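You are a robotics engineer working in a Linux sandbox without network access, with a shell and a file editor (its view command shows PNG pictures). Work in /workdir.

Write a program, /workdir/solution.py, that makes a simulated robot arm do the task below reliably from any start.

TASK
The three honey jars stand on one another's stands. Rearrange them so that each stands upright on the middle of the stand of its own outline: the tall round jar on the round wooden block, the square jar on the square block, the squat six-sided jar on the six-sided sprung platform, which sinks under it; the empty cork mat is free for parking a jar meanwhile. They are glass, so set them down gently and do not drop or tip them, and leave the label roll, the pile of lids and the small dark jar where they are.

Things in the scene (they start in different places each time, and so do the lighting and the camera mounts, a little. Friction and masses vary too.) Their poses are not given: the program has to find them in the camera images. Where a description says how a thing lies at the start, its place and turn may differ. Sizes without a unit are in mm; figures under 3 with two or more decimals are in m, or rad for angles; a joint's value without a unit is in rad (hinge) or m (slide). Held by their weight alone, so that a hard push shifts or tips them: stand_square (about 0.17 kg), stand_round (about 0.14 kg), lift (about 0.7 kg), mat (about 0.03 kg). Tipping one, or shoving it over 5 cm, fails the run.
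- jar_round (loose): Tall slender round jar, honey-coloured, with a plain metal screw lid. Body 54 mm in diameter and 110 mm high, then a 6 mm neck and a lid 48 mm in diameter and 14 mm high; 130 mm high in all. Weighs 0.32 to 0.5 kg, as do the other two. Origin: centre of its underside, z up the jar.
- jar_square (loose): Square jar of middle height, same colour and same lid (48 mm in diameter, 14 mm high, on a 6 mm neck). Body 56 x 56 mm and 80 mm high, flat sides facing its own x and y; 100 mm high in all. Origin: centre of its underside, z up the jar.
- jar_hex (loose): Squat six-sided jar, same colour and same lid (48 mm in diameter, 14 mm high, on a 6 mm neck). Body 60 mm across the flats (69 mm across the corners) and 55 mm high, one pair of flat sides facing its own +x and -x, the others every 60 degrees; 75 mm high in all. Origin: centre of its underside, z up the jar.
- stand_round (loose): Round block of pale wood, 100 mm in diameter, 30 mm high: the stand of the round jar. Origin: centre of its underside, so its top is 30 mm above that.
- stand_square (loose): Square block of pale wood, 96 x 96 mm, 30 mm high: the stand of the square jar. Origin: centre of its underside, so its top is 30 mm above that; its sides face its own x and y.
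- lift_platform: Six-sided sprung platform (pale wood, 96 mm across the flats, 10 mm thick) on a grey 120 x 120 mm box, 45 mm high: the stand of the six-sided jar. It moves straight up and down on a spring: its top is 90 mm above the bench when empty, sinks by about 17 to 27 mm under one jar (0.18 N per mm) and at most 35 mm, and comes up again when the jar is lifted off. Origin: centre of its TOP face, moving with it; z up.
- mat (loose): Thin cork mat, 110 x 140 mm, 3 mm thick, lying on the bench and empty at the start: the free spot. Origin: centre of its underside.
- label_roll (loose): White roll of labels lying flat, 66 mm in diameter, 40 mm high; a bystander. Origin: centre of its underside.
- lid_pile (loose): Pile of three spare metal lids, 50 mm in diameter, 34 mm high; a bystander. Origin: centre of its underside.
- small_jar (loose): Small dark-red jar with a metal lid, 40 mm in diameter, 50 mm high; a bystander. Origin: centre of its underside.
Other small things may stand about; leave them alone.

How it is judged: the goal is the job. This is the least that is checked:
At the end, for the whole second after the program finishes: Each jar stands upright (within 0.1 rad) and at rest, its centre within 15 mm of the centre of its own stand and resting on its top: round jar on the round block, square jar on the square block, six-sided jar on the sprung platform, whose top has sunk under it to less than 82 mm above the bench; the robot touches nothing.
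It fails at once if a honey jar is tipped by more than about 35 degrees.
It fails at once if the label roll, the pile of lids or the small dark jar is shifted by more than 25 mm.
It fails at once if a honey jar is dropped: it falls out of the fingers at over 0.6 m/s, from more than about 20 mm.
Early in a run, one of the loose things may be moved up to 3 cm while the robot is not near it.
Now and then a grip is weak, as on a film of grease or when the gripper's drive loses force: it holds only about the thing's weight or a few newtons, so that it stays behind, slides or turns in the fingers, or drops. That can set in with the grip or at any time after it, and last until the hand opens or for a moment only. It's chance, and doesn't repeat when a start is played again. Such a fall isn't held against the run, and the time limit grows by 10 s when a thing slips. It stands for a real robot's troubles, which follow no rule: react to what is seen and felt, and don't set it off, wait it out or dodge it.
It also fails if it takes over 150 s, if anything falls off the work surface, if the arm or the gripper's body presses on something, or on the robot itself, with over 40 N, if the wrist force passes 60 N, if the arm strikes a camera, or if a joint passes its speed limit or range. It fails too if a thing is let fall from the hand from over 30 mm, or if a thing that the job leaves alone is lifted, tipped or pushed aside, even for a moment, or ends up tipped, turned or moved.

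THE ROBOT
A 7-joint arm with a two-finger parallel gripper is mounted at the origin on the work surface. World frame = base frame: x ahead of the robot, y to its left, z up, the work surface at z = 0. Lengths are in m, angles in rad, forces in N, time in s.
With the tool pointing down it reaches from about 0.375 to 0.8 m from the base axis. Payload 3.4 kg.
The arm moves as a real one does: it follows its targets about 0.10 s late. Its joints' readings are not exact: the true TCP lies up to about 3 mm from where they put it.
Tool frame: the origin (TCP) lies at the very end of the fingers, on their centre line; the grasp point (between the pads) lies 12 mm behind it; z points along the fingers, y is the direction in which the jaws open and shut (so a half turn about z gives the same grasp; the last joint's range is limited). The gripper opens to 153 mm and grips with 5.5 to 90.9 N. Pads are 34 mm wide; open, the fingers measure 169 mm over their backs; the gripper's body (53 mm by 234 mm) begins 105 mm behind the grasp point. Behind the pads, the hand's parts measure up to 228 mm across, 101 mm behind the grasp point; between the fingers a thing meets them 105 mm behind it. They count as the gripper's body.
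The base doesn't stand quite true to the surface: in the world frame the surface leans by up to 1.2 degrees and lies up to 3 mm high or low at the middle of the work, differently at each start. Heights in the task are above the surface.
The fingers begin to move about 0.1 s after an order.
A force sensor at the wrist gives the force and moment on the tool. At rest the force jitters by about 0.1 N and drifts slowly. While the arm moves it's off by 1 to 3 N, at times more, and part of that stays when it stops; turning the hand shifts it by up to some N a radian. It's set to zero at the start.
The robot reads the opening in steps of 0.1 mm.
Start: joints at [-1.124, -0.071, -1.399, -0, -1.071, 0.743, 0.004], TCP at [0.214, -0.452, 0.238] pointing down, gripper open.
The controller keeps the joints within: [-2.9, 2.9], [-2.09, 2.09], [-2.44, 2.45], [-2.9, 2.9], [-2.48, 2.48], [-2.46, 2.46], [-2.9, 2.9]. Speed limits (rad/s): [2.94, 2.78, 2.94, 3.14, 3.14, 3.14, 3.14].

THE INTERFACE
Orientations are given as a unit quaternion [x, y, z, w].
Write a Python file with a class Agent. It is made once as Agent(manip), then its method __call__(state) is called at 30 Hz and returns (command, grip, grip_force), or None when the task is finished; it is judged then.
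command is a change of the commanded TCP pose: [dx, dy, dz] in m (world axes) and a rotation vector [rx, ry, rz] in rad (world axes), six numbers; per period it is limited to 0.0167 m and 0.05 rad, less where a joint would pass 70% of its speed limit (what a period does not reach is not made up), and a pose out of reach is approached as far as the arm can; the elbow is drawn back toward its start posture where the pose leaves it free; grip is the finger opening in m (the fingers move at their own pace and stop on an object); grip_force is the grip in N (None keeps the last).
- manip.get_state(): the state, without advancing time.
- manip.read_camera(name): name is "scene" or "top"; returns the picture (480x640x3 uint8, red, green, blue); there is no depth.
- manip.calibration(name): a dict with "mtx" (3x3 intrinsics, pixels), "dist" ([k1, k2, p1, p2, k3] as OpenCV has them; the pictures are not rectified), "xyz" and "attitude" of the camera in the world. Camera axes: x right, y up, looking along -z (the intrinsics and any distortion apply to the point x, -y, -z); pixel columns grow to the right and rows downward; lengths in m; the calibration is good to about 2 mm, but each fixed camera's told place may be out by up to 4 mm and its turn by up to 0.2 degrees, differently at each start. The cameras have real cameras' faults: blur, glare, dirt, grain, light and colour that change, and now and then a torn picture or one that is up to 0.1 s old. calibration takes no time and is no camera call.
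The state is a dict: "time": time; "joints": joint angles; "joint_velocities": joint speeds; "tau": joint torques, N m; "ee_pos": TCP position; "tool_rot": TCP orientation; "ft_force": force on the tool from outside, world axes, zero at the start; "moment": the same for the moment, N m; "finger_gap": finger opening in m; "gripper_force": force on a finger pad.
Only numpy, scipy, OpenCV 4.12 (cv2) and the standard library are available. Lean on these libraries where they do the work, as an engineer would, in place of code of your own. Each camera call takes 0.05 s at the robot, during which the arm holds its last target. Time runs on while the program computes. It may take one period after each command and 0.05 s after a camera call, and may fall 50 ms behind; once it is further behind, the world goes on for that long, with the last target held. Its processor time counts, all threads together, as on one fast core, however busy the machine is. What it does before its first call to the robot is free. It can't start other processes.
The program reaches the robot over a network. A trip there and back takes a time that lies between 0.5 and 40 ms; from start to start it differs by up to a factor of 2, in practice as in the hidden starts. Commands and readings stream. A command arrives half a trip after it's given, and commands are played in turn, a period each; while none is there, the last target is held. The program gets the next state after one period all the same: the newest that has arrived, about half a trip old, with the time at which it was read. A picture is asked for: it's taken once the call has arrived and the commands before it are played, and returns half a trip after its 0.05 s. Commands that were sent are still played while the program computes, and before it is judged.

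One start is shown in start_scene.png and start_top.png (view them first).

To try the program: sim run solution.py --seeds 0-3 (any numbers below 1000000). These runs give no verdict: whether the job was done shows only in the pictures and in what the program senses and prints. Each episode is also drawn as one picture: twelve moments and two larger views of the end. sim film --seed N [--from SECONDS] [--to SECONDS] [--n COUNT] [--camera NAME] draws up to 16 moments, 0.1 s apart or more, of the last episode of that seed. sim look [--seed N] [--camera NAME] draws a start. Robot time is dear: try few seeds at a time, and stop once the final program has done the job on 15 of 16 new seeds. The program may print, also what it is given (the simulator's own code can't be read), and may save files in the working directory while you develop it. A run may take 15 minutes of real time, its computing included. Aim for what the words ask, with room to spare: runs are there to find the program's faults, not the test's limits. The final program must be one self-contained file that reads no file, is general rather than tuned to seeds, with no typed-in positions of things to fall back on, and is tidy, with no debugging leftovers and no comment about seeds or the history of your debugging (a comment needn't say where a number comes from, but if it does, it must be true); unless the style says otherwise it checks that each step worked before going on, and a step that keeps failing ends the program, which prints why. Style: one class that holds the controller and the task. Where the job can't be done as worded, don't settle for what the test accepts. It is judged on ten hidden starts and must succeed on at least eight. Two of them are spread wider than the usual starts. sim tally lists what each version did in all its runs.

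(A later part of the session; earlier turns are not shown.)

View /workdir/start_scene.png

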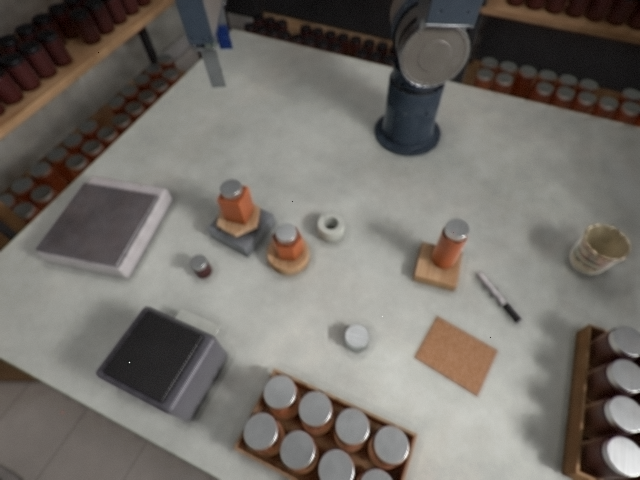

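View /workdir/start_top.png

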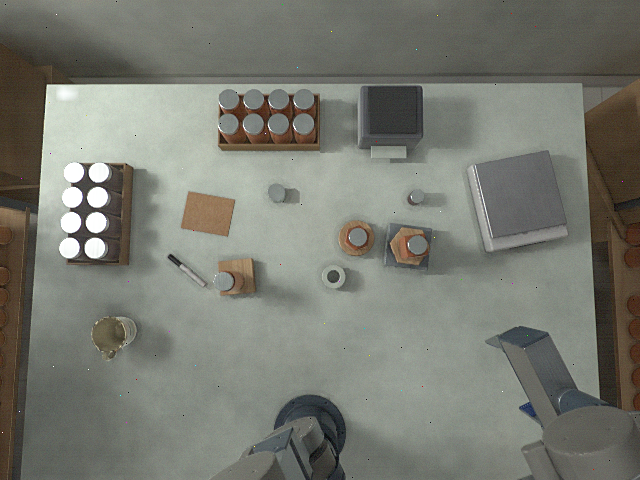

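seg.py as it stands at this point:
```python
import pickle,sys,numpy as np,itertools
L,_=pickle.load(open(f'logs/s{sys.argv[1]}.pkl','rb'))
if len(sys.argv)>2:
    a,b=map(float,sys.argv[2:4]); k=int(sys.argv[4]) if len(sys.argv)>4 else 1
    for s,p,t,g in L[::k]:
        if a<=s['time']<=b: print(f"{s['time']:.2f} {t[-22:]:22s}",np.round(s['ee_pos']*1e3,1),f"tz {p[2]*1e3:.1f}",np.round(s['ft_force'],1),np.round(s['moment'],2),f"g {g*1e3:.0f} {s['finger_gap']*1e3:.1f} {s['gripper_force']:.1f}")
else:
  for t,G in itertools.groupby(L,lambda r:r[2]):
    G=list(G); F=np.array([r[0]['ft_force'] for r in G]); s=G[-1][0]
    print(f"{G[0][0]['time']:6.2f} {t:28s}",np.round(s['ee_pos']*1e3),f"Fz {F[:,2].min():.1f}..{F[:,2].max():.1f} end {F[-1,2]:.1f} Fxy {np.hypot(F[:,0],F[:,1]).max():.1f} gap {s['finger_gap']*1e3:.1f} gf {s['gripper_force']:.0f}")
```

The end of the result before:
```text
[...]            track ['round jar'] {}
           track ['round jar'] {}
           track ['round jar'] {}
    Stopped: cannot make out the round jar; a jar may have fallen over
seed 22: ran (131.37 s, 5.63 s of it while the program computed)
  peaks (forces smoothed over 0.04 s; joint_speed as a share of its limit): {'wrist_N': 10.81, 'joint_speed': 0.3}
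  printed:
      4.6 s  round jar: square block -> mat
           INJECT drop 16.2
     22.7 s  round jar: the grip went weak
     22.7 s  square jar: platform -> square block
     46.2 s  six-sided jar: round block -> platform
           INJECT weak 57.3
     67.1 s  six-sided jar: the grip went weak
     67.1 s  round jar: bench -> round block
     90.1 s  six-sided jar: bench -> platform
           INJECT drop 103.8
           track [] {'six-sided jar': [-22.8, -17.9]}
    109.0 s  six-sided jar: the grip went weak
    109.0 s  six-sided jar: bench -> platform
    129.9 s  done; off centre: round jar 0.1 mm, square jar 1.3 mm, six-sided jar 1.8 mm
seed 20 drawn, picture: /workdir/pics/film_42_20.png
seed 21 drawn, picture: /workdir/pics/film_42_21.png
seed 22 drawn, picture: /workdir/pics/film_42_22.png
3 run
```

```bash
cd /workdir; python3 seg.py 20 18.7 20.6; python3 seg.py 21 17.9 19.3; sim film --seed 20 --from 18.8 --to 20.3 --n 12; sim film --seed 21 --from 17.9 --to 19.4 --n 12
```

View /workdir/pics/film_42_20.png

View /workdir/pics/film_42_21.png

```text
18.72 fer/carry/carry/follow [392.7  -7.3 139.8] tz 139.2 [-0.4 -0.5 -3.2] [-0.01 -0.02  0.  ] g 27 53.5 40.0
18.75 fer/carry/carry/follow [392.6 -11.  139.8] tz 139.2 [-0.7 -0.5 -4. ] [-0.01 -0.02  0.01] g 27 53.5 40.0
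18.78 fer/carry/carry/follow [392.5 -14.6 139.8] tz 139.2 [-0.3 -0.  -3.4] [-0.01 -0.02  0.  ] g 27 53.5 40.0
18.82 fer/carry/carry/follow [392.3 -18.3 139.8] tz 139.3 [-0.4 -0.4 -3.4] [-0.   -0.01 -0.  ] g 27 53.5 40.0
18.85 fer/carry/carry/follow [392.1 -21.9 139.7] tz 139.3 [-0.8 -0.4 -3.1] [-0.01 -0.01  0.  ] g 27 53.5 40.0
18.88 fer/carry/carry/follow [392.  -25.6 139.7] tz 139.3 [-0.6 -0.1 -4. ] [-0.01  0.01 -0.  ] g 27 53.5 40.0
18.92 fer/carry/carry/follow [391.9 -29.2 139.7] tz 139.3 [-0.  -0.1 -3.5] [-0.01 -0.02 -0.  ] g 27 53.5 40.0
18.95 fer/carry/carry/follow [391.9 -32.9 139.7] tz 139.3 [ 0.2  0.  -3.7] [-0.01 -0.01  0.01] g 27 53.5 40.0
18.98 fer/carry/carry/follow [391.7 -36.5 139.8] tz 139.3 [ 0.3  0.1 -2.9] [-0.   -0.03  0.01] g 27 54.0 2.0
19.02 sfer/carry/carry/pause [391.5 -40.2 139.9] tz 139.3 [-0.2 -0.5  0. ] [ 0.01 -0.01  0.01] g 27 54.8 0.0
19.05 sfer/carry/carry/pause [391.4 -43.6 140. ] tz 139.3 [-0.5 -3.1  0.5] [-0.29  0.02  0.03] g 27 55.1 0.0
19.08 sfer/carry/carry/pause [391.3 -45.1 140.1] tz 139.3 [-0.6 -3.2  0.5] [-0.31  0.03 -0.  ] g 27 55.3 0.0
19.12 sfer/carry/carry/pause [391.4 -44.1 140.2] tz 139.3 [-0.9 -1.9  0.1] [-0.17  0.03  0.  ] g 27 55.3 0.0
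19.15 sfer/carry/carry/pause [391.6 -42.  140.2] tz 139.3 [-0.2 -0.5 -0.4] [-0.01  0.01 -0.01] g 27 55.5 0.0
19.18 sfer/carry/carry/pause [391.8 -39.8 140.2] tz 139.3 [0.2 0.5 0.3] [ 0.09 -0.06  0.  ] g 27 55.5 0.0
19.22 sfer/carry/carry/pause [392.  -38.1 140.2] tz 139.3 [ 0.1  0.5 -0. ] [ 0.12 -0.   -0.01] g 27 55.5 0.0
19.25 sfer/carry/carry/pause [392.1 -36.9 140.2] tz 139.3 [ 0.2  0.4 -0.9] [ 0.1  -0.01  0.  ] g 27 55.5 0.0
19.28 sfer/carry/carry/pause [392.2 -36.2 140.2] tz 139.3 [0.1 0.2 0.1] [ 0.06 -0.01  0.01] g 27 55.5 0.0
19.32 transfer/let_go/pause  [392.2 -36.  140.2] tz 139.3 [-0.3 -0.1  0.2] [0.03 0.01 0.  ] g 80 54.7 0.0
19.35 transfer/let_go/pause  [392.2 -36.  140.2] tz 139.3 [-0.4 -0.6  0.2] [-0.03  0.    0.  ] g 80 50.7 0.0
19.38 transfer/let_go/pause  [392.2 -36.  140.2] tz 139.3 [-0.5 -0.4 -0.1] [-0.01 -0.    0.  ] g 80 44.9 0.0
19.42 transfer/let_go/pause  [392.2 -36.  140.2] tz 139.3 [-0.3 -0.1  0.1] [ 0.01 -0.01  0.01] g 80 38.5 0.0
19.45 transfer/let_go/pause  [392.2 -36.1 140.2] tz 139.3 [-0.5 -0.1  0.1] [ 0.01 -0.   -0.  ] g 80 36.0 0.0
19.48 transfer/let_go/pause  [392.2 -36.2 140.2] tz 139.3 [-0.4 -0.4  0. ] [ 0.01 -0.01 -0.  ] g 80 39.9 0.0
19.52 transfer/let_go/pause  [392.2 -36.3 140.2] tz 139.3 [-0.4 -0.1  0.1] [ 0.01 -0.02  0.  ] g 80 45.7 0.0
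19.55 transfer/let_go/pause  [392.2 -36.4 140.2] tz 139.3 [-0.4 -0.4  0.1] [0.02 0.01 0.01] g 80 52.3 0.0
19.58 transfer/let_go/pause  [392.1 -36.5 140.1] tz 139.3 [-0.3 -0.2  0. ] [ 0.  0. -0.] g 80 59.2 0.0
19.62 transfer/let_go/pause  [392.  -36.6 140.1] tz 139.3 [-0.5 -0.2  0.2] [-0.01  0.    0.  ] g 80 66.5 0.0
19.65 transfer/let_go/pause  [392.  -36.7 140. ] tz 139.3 [-0.5 -0.3 -0.1] [ 0.   -0.01 -0.  ] g 80 73.0 0.0
19.68 transfer/let_go/pause  [391.9 -36.8 140. ] tz 139.3 [-0.4 -0.4  0. ] [-0.    0.    0.01] g 80 76.5 0.0
19.72 travel/follow          [391.9 -36.8 139.9] tz 139.4 [-0.2  0.  -0.4] [0.   0.   0.01] g 80 78.3 0.0
19.75 travel/follow          [391.8 -36.9 139.9] tz 139.9 [-0.2 -0.3 -0. ] [ 0.    0.01 -0.  ] g 80 79.2 0.0
19.78 travel/follow          [391.8 -36.9 139.9] tz 141.0 [-0.1 -0.3 -0.1] [ 0.   -0.    0.02] g 80 79.6 0.0
19.82 travel/follow          [391.8 -37.  139.9] tz 143.1 [-0.2 -0.4  0.1] [ 0.01 -0.02 -0.01] g 80 79.7 0.0
19.85 travel/follow          [391.7 -37.  139.9] tz 146.4 [-0.1 -0.3 -0.2] [0.   0.   0.01] g 80 79.9 0.0
19.88 travel/follow          [391.5 -37.  140.1] tz 150.8 [-0.3 -0.3 -0.3] [ 0.01  0.01 -0.  ] g 80 80.0 0.0
19.92 travel/follow          [391.2 -36.9 140.6] tz 156.3 [ 0.1 -0.3 -0.7] [-0.   -0.04  0.01] g 80 80.0 0.0
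19.95 travel/follow          [390.6 -36.9 141.9] tz 162.4 [ 0.7 -0.2 -1.4] [-0.01 -0.02  0.01] g 80 80.0 0.0
19.98 travel/follow          [389.9 -36.8 144.2] tz 168.9 [ 0.1 -0.6 -1.8] [-0.    0.01  0.  ] g 80 80.0 0.0
20.02 travel/follow          [389.3 -36.7 147.6] tz 175.4 [-0.   0.  -1.9] [-0.    0.03  0.01] g 80 80.0 0.0
20.05 travel/follow          [389.1 -36.7 152.4] tz 182.0 [-0.7 -0.1 -1.8] [0.   0.04 0.01] g 80 80.0 0.0
20.08 travel/follow          [389.4 -36.7 158.4] tz 188.6 [-0.3 -0.6 -1. ] [-0.    0.05 -0.  ] g 80 80.0 0.0
20.12 travel/follow          [390.1 -36.8 165.2] tz 195.1 [-0.3 -0.7 -1.1] [-0.01  0.01  0.01] g 80 80.0 0.0
20.15 travel/follow          [390.9 -36.8 172.4] tz 201.7 [-0.7 -0.7 -1.7] [ 0.01 -0.01 -0.  ] g 80 80.0 0.0
20.18 travel/follow          [391.8 -36.9 179.8] tz 208.3 [ 0.4 -0.7 -0.7] [-0.   -0.01  0.  ] g 80 80.0 0.0
20.22 travel/follow          [392.4 -37.  187.1] tz 214.7 [ 0.  -0.2 -0.3] [-0.   -0.01 -0.01] g 80 80.0 0.0
20.25 travel/follow          [392.9 -37.  194.2] tz 220.9 [0.3 0.4 0.1] [ 0.01 -0.03 -0.  ] g 80 80.0 0.0
20.28 travel/follow          [393.1 -37.  201.2] tz 226.3 [-0.2  0.4 -0.2] [ 0.   -0.01  0.01] g 80 80.0 0.0
20.32 travel/follow          [393.2 -37.  208. ] tz 230.8 [-0.8  0.5  0.7] [-0.01  0.01  0.  ] g 80 80.0 0.0
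20.35 travel/follow          [393.3 -37.1 214.7] tz 234.0 [-0.1 -0.7  0.7] [-0.01  0.03 -0.01] g 80 80.0 0.0
20.38 travel/follow          [393.5 -37.1 221. ] tz 236.2 [-0.8 -0.3  0.2] [0.   0.02 0.  ] g 80 80.0 0.0
20.42 travel/follow          [393.7 -37.1 226.9] tz 237.3 [-1.7  0.2  0.3] [0.01 0.03 0.03] g 80 80.0 0.0
20.45 travel/follow          [394.2 -37.1 232.1] tz 237.7 [-0.8  0.2  1.3] [ 0.01  0.02 -0.  ] g 80 80.0 0.0
20.48 travel/follow          [394.7 -37.2 236.3] tz 237.8 [-0.1  0.3  1.1] [0. 0. 0.] g 80 80.0 0.0
20.52 travel/follow          [395.  -37.2 239.3] tz 237.8 [-0.2 -0.2  1.7] [-0.01 -0.01  0.01] g 80 80.0 0.0
20.55 travel/follow          [395.1 -37.2 241. ] tz 237.8 [-0.2  0.1  1.3] [-0.01 -0.01  0.02] g 80 80.0 0.0
20.58 travel/follow          [394.8 -37.2 241.5] tz 237.8 [-0.4 -0.1  1. ] [-0.   -0.02 -0.  ] g 80 80.0 0.0
17.93 fer/carry/carry/follow [543.6 -92.8 165.8] tz 168.6 [-0.3 -0.2 -4.3] [ 0.01  0.   -0.  ] g 28 53.5 39.9
17.96 fer/carry/carry/follow [543.6 -96.3 166.9] tz 169.0 [-0.2 -0.2 -4.1] [0.   0.01 0.  ] g 28 53.5 39.9
17.99 fer/carry/carry/follow [543.6 -99.8 167.8] tz 169.3 [ 0.3 -0.1 -4.1] [-0.    0.01 -0.  ] g 28 53.5 39.9
18.02 fer/carry/carry/follow [ 543.5 -103.3  168.5] tz 169.4 [ 0.2  0.2 -4. ] [0.   0.01 0.01] g 28 53.5 39.9
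18.06 fer/carry/carry/follow [ 543.5 -106.9  169.1] tz 169.5 [ 0.2  0.3 -3.7] [-0.    0.01 -0.01] g 28 53.5 39.9
18.09 fer/carry/carry/follow [ 543.4 -110.6  169.5] tz 169.4 [-0. -0. -4.] [-0.    0.02 -0.01] g 28 53.5 39.9
18.12 fer/carry/carry/follow [ 543.4 -114.2  169.9] tz 169.4 [ 0.  -0.1  0.5] [ 0.   -0.01  0.01] g 28 54.4 0.0
18.16 fer/carry/carry/follow [ 543.4 -117.9  170.2] tz 169.4 [-0.4  0.4 -0.2] [ 0.    0.   -0.01] g 28 54.9 0.0
18.19 sfer/carry/carry/pause [ 543.5 -121.6  170.4] tz 169.4 [0.1 0.6 0.2] [-0.05 -0.01  0.02] g 28 55.2 0.0
18.23 sfer/carry/carry/pause [ 543.5 -124.7  170.5] tz 169.4 [-0.1 -2.5  0.2] [-0.3   0.   -0.01] g 28 55.3 0.0
18.26 sfer/carry/carry/pause [ 543.5 -125.6  170.5] tz 169.4 [-0.2 -3.5  0.1] [-0.35  0.02 -0.01] g 28 55.3 0.0
18.29 sfer/carry/carry/pause [ 543.7 -123.9  170.5] tz 169.4 [-0.5 -1.4 -0.1] [-0.19 -0.02 -0.  ] g 28 55.5 0.0
18.32 sfer/carry/carry/pause [ 543.7 -121.   170.4] tz 169.4 [-0.2 -0.  -0.1] [-0.01 -0.02 -0.01] g 28 55.5 0.0
18.36 sfer/carry/carry/pause [ 543.6 -118.1  170.2] tz 169.4 [-0.3  0.9 -0.2] [ 0.08 -0.02 -0.01] g 28 55.5 0.0
18.39 sfer/carry/carry/pause [ 543.5 -115.8  170. ] tz 169.4 [-0.2  1.2 -0.1] [ 0.11 -0.01  0.  ] g 28 55.5 0.0
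18.43 sfer/carry/carry/pause [ 543.4 -114.2  169.9] tz 169.4 [-0.1  1.1 -0.2] [ 0.12  0.   -0.01] g 28 55.5 0.0
18.46 sfer/carry/carry/pause [ 543.4 -113.5  169.8] tz 169.4 [ 0.   0.7 -0.2] [ 0.08  0.01 -0.01] g 28 52.9 0.0
18.49 transfer/let_go/pause  [ 543.4 -113.3  169.8] tz 169.4 [0.  0.2 0.2] [ 0.03  0.01 -0.  ] g 80 48.0 0.0
18.52 transfer/let_go/pause  [ 543.5 -113.3  169.9] tz 169.4 [-0.  -0.3  0.2] [-0.01  0.01 -0.  ] g 80 41.8 0.0
18.56 transfer/let_go/pause  [ 543.5 -113.3  169.8] tz 169.4 [ 0.2 -0.3 -0.2] [ 0.01 -0.   -0.  ] g 80 35.4 0.0
18.59 transfer/let_go/pause  [ 543.5 -113.4  169.8] tz 169.4 [-0.1 -0.1 -0. ] [ 0.01 -0.01  0.  ] g 80 31.6 0.0
18.62 transfer/let_go/pause  [ 543.5 -113.5  169.8] tz 169.4 [-0.2  0.   0.2] [-0.01 -0.01 -0.01] g 80 29.9 0.0
18.66 transfer/let_go/pause  [ 543.4 -113.7  169.8] tz 169.4 [0.2 0.2 0.2] [ 0.02 -0.01 -0.01] g 80 32.3 0.0
18.69 transfer/let_go/pause  [ 543.4 -113.8  169.8] tz 169.4 [0.  0.  0.2] [ 0.02 -0.   -0.01] g 80 37.4 0.0
18.73 transfer/let_go/pause  [ 543.3 -114.   169.8] tz 169.4 [ 0.2  0.1 -0. ] [-0.01 -0.01  0.  ] g 80 43.5 0.0
18.76 transfer/let_go/pause  [ 543.3 -114.1  169.8] tz 169.4 [ 0.2 -0.1 -0. ] [-0.   -0.01  0.01] g 80 50.4 0.0
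18.79 transfer/let_go/pause  [ 543.3 -114.2  169.9] tz 169.4 [-0.  -0.2 -0.2] [0.   0.   0.01] g 80 57.5 0.0
18.82 transfer/let_go/pause  [ 543.3 -114.4  169.9] tz 169.4 [ 0.3 -0.2 -0. ] [ 0.01 -0.02  0.  ] g 80 64.7 0.0
18.86 transfer/let_go/pause  [ 543.4 -114.4  169.9] tz 169.4 [ 0.1  0.1 -0.1] [-0.    0.    0.01] g 80 71.8 0.0
18.89 transfer/let_go/pause  [ 543.4 -114.5  170. ] tz 169.4 [ 0.2 -0.2  0.1] [ 0.   -0.01  0.  ] g 80 76.0 0.0
18.93 transfer/let_go/pause  [ 543.4 -114.6  170. ] tz 169.4 [ 0.  -0.1  0.1] [0.02 0.   0.  ] g 80 78.0 0.0
18.96 travel/follow          [ 543.4 -114.6  170.1] tz 169.5 [ 0.1 -0.   0.1] [0.01 0.01 0.  ] g 80 79.1 0.0
18.99 travel/follow          [ 543.5 -114.6  170.1] tz 169.9 [0.1 0.1 0.2] [ 0. -0. -0.] g 80 79.5 0.0
19.02 travel/follow          [ 543.5 -114.7  170.1] tz 171.1 [-0.1 -0.2  0.1] [ 0.   -0.01  0.  ] g 80 79.7 0.0
19.06 travel/follow          [ 543.5 -114.7  170.1] tz 173.2 [0.2 0.  0.1] [-0.01 -0.01 -0.  ] g 80 79.9 0.0
19.09 travel/follow          [ 543.5 -114.7  170.2] tz 176.4 [-0.   0.  -0.2] [ 0.01 -0.    0.  ] g 80 80.0 0.0
19.12 travel/follow          [ 543.5 -114.7  170.3] tz 180.9 [-0.2 -0.1 -0.2] [ 0.01 -0.    0.02] g 80 80.0 0.0
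19.16 travel/follow          [ 543.5 -114.7  170.7] tz 186.3 [ 0.2  0.2 -0.8] [ 0.   -0.05  0.  ] g 80 80.0 0.0
19.19 travel/follow          [ 543.1 -114.6  171.6] tz 192.4 [ 0.7  0.1 -0.8] [ 0.   -0.03  0.  ] g 80 80.0 0.0
19.23 travel/follow          [ 542.4 -114.5  173.2] tz 198.8 [ 0.7 -0.  -1.3] [ 0.01 -0.01  0.  ] g 80 80.0 0.0
19.26 travel/follow          [ 541.8 -114.3  176. ] tz 205.3 [ 0.7  0.3 -2. ] [ 0.01  0.01 -0.  ] g 80 80.0 0.0
19.29 travel/follow          [ 541.4 -114.3  180. ] tz 211.9 [-0.3  0.5 -1.7] [0.02 0.02 0.01] g 80 80.0 0.0
picture: /workdir/pics/part_1_20.png
picture: /workdir/pics/part_2_21.png
```

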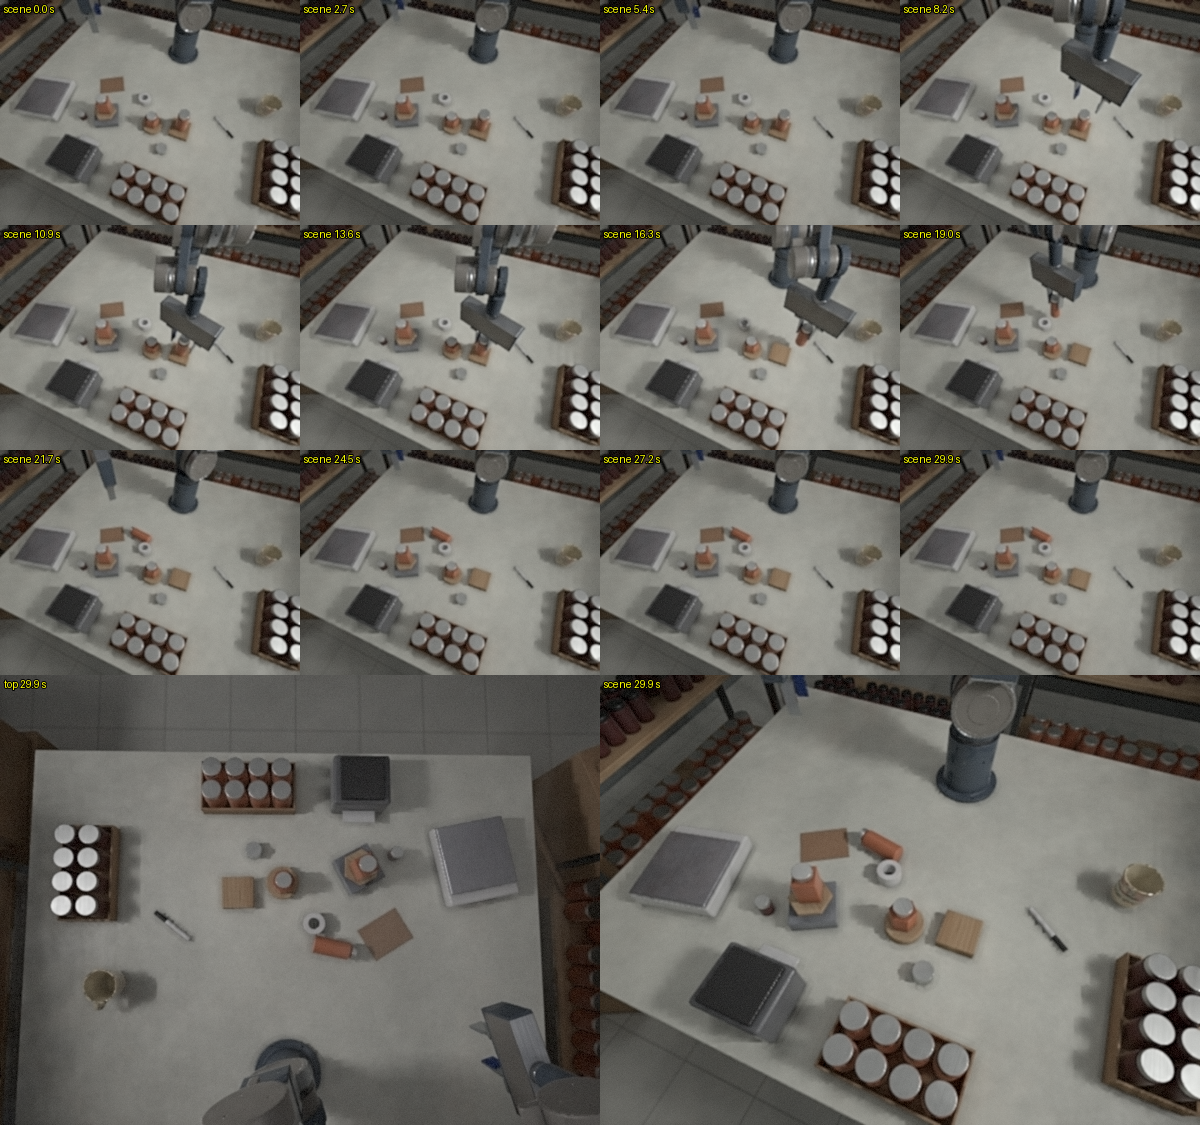

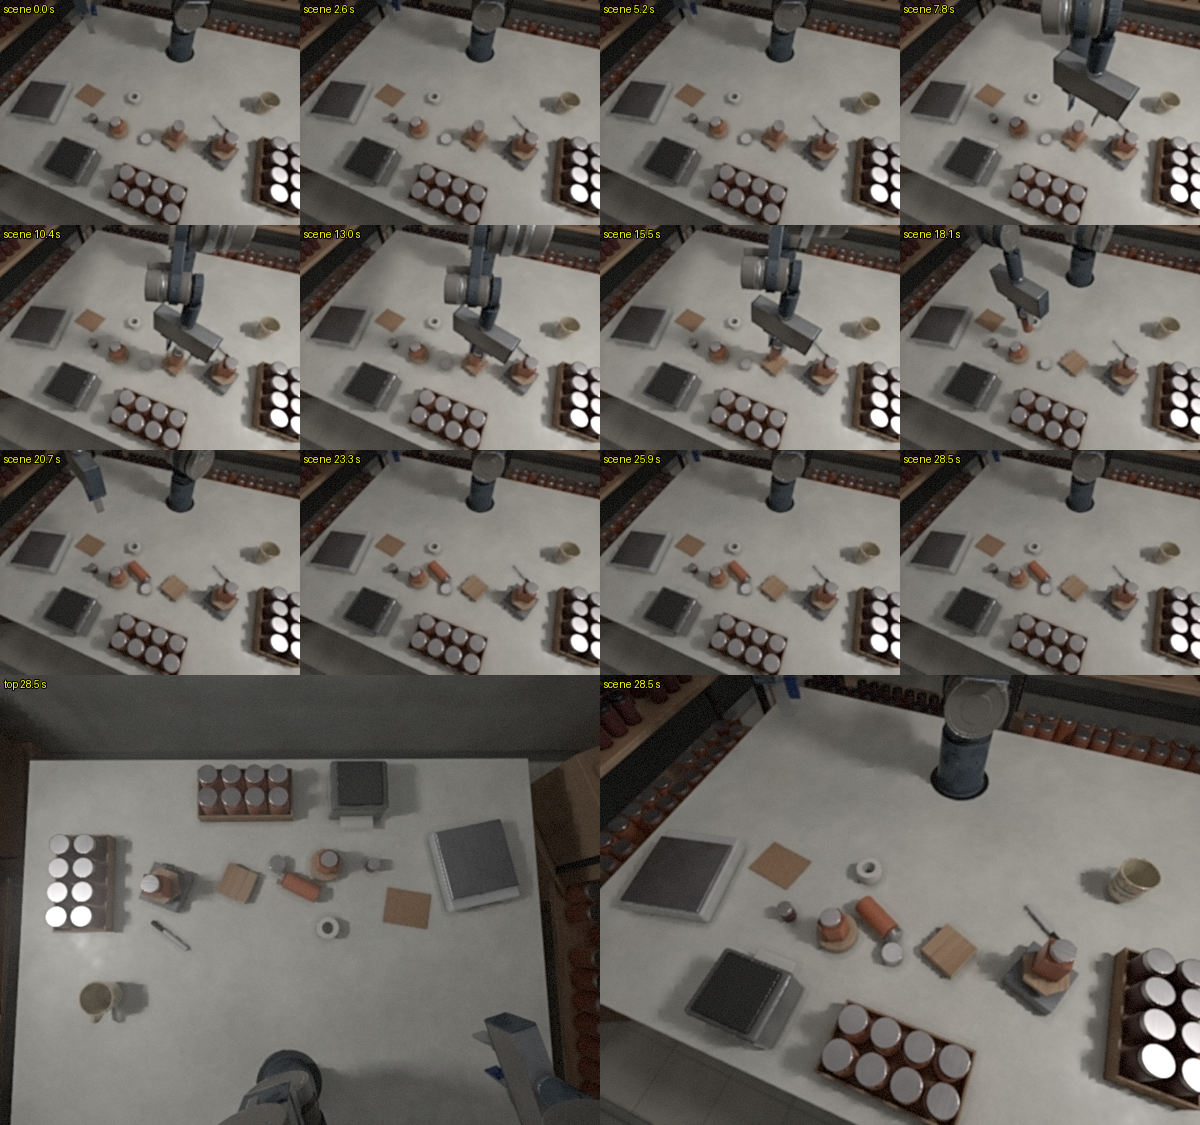

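```bash
cd /workdir; sim film --seed 20 --from 18.9 --to 20.0 --n 12 --camera scene; sim film --seed 21 --from 18.0 --to 19.1 --n 12 --camera scene; python3 - <<'E'
import cv2,glob,numpy as np,os
out=[]
for s in(20,21):
    f=max(glob.glob(f'/workdir/pics/part_*_{s}.png'),key=os.path.getmtime); im=cv2.imread(f)
    T=[cv2.resize(im[r*225+55:r*225+155,c*300+95:c*300+185],None,fx=3,fy=3,interpolation=cv2.INTER_CUBIC) for r in range(3) for c in range(4)]
    out+= [np.hstack(T[:6]),np.hstack(T[6:])]
cv2.imwrite('/workdir/pics/z.png',np.vstack(out))
E
```

View /workdir/pics/z.png

```text
picture: /workdir/pics/part_3_20.png
picture: /workdir/pics/part_4_21.png
```

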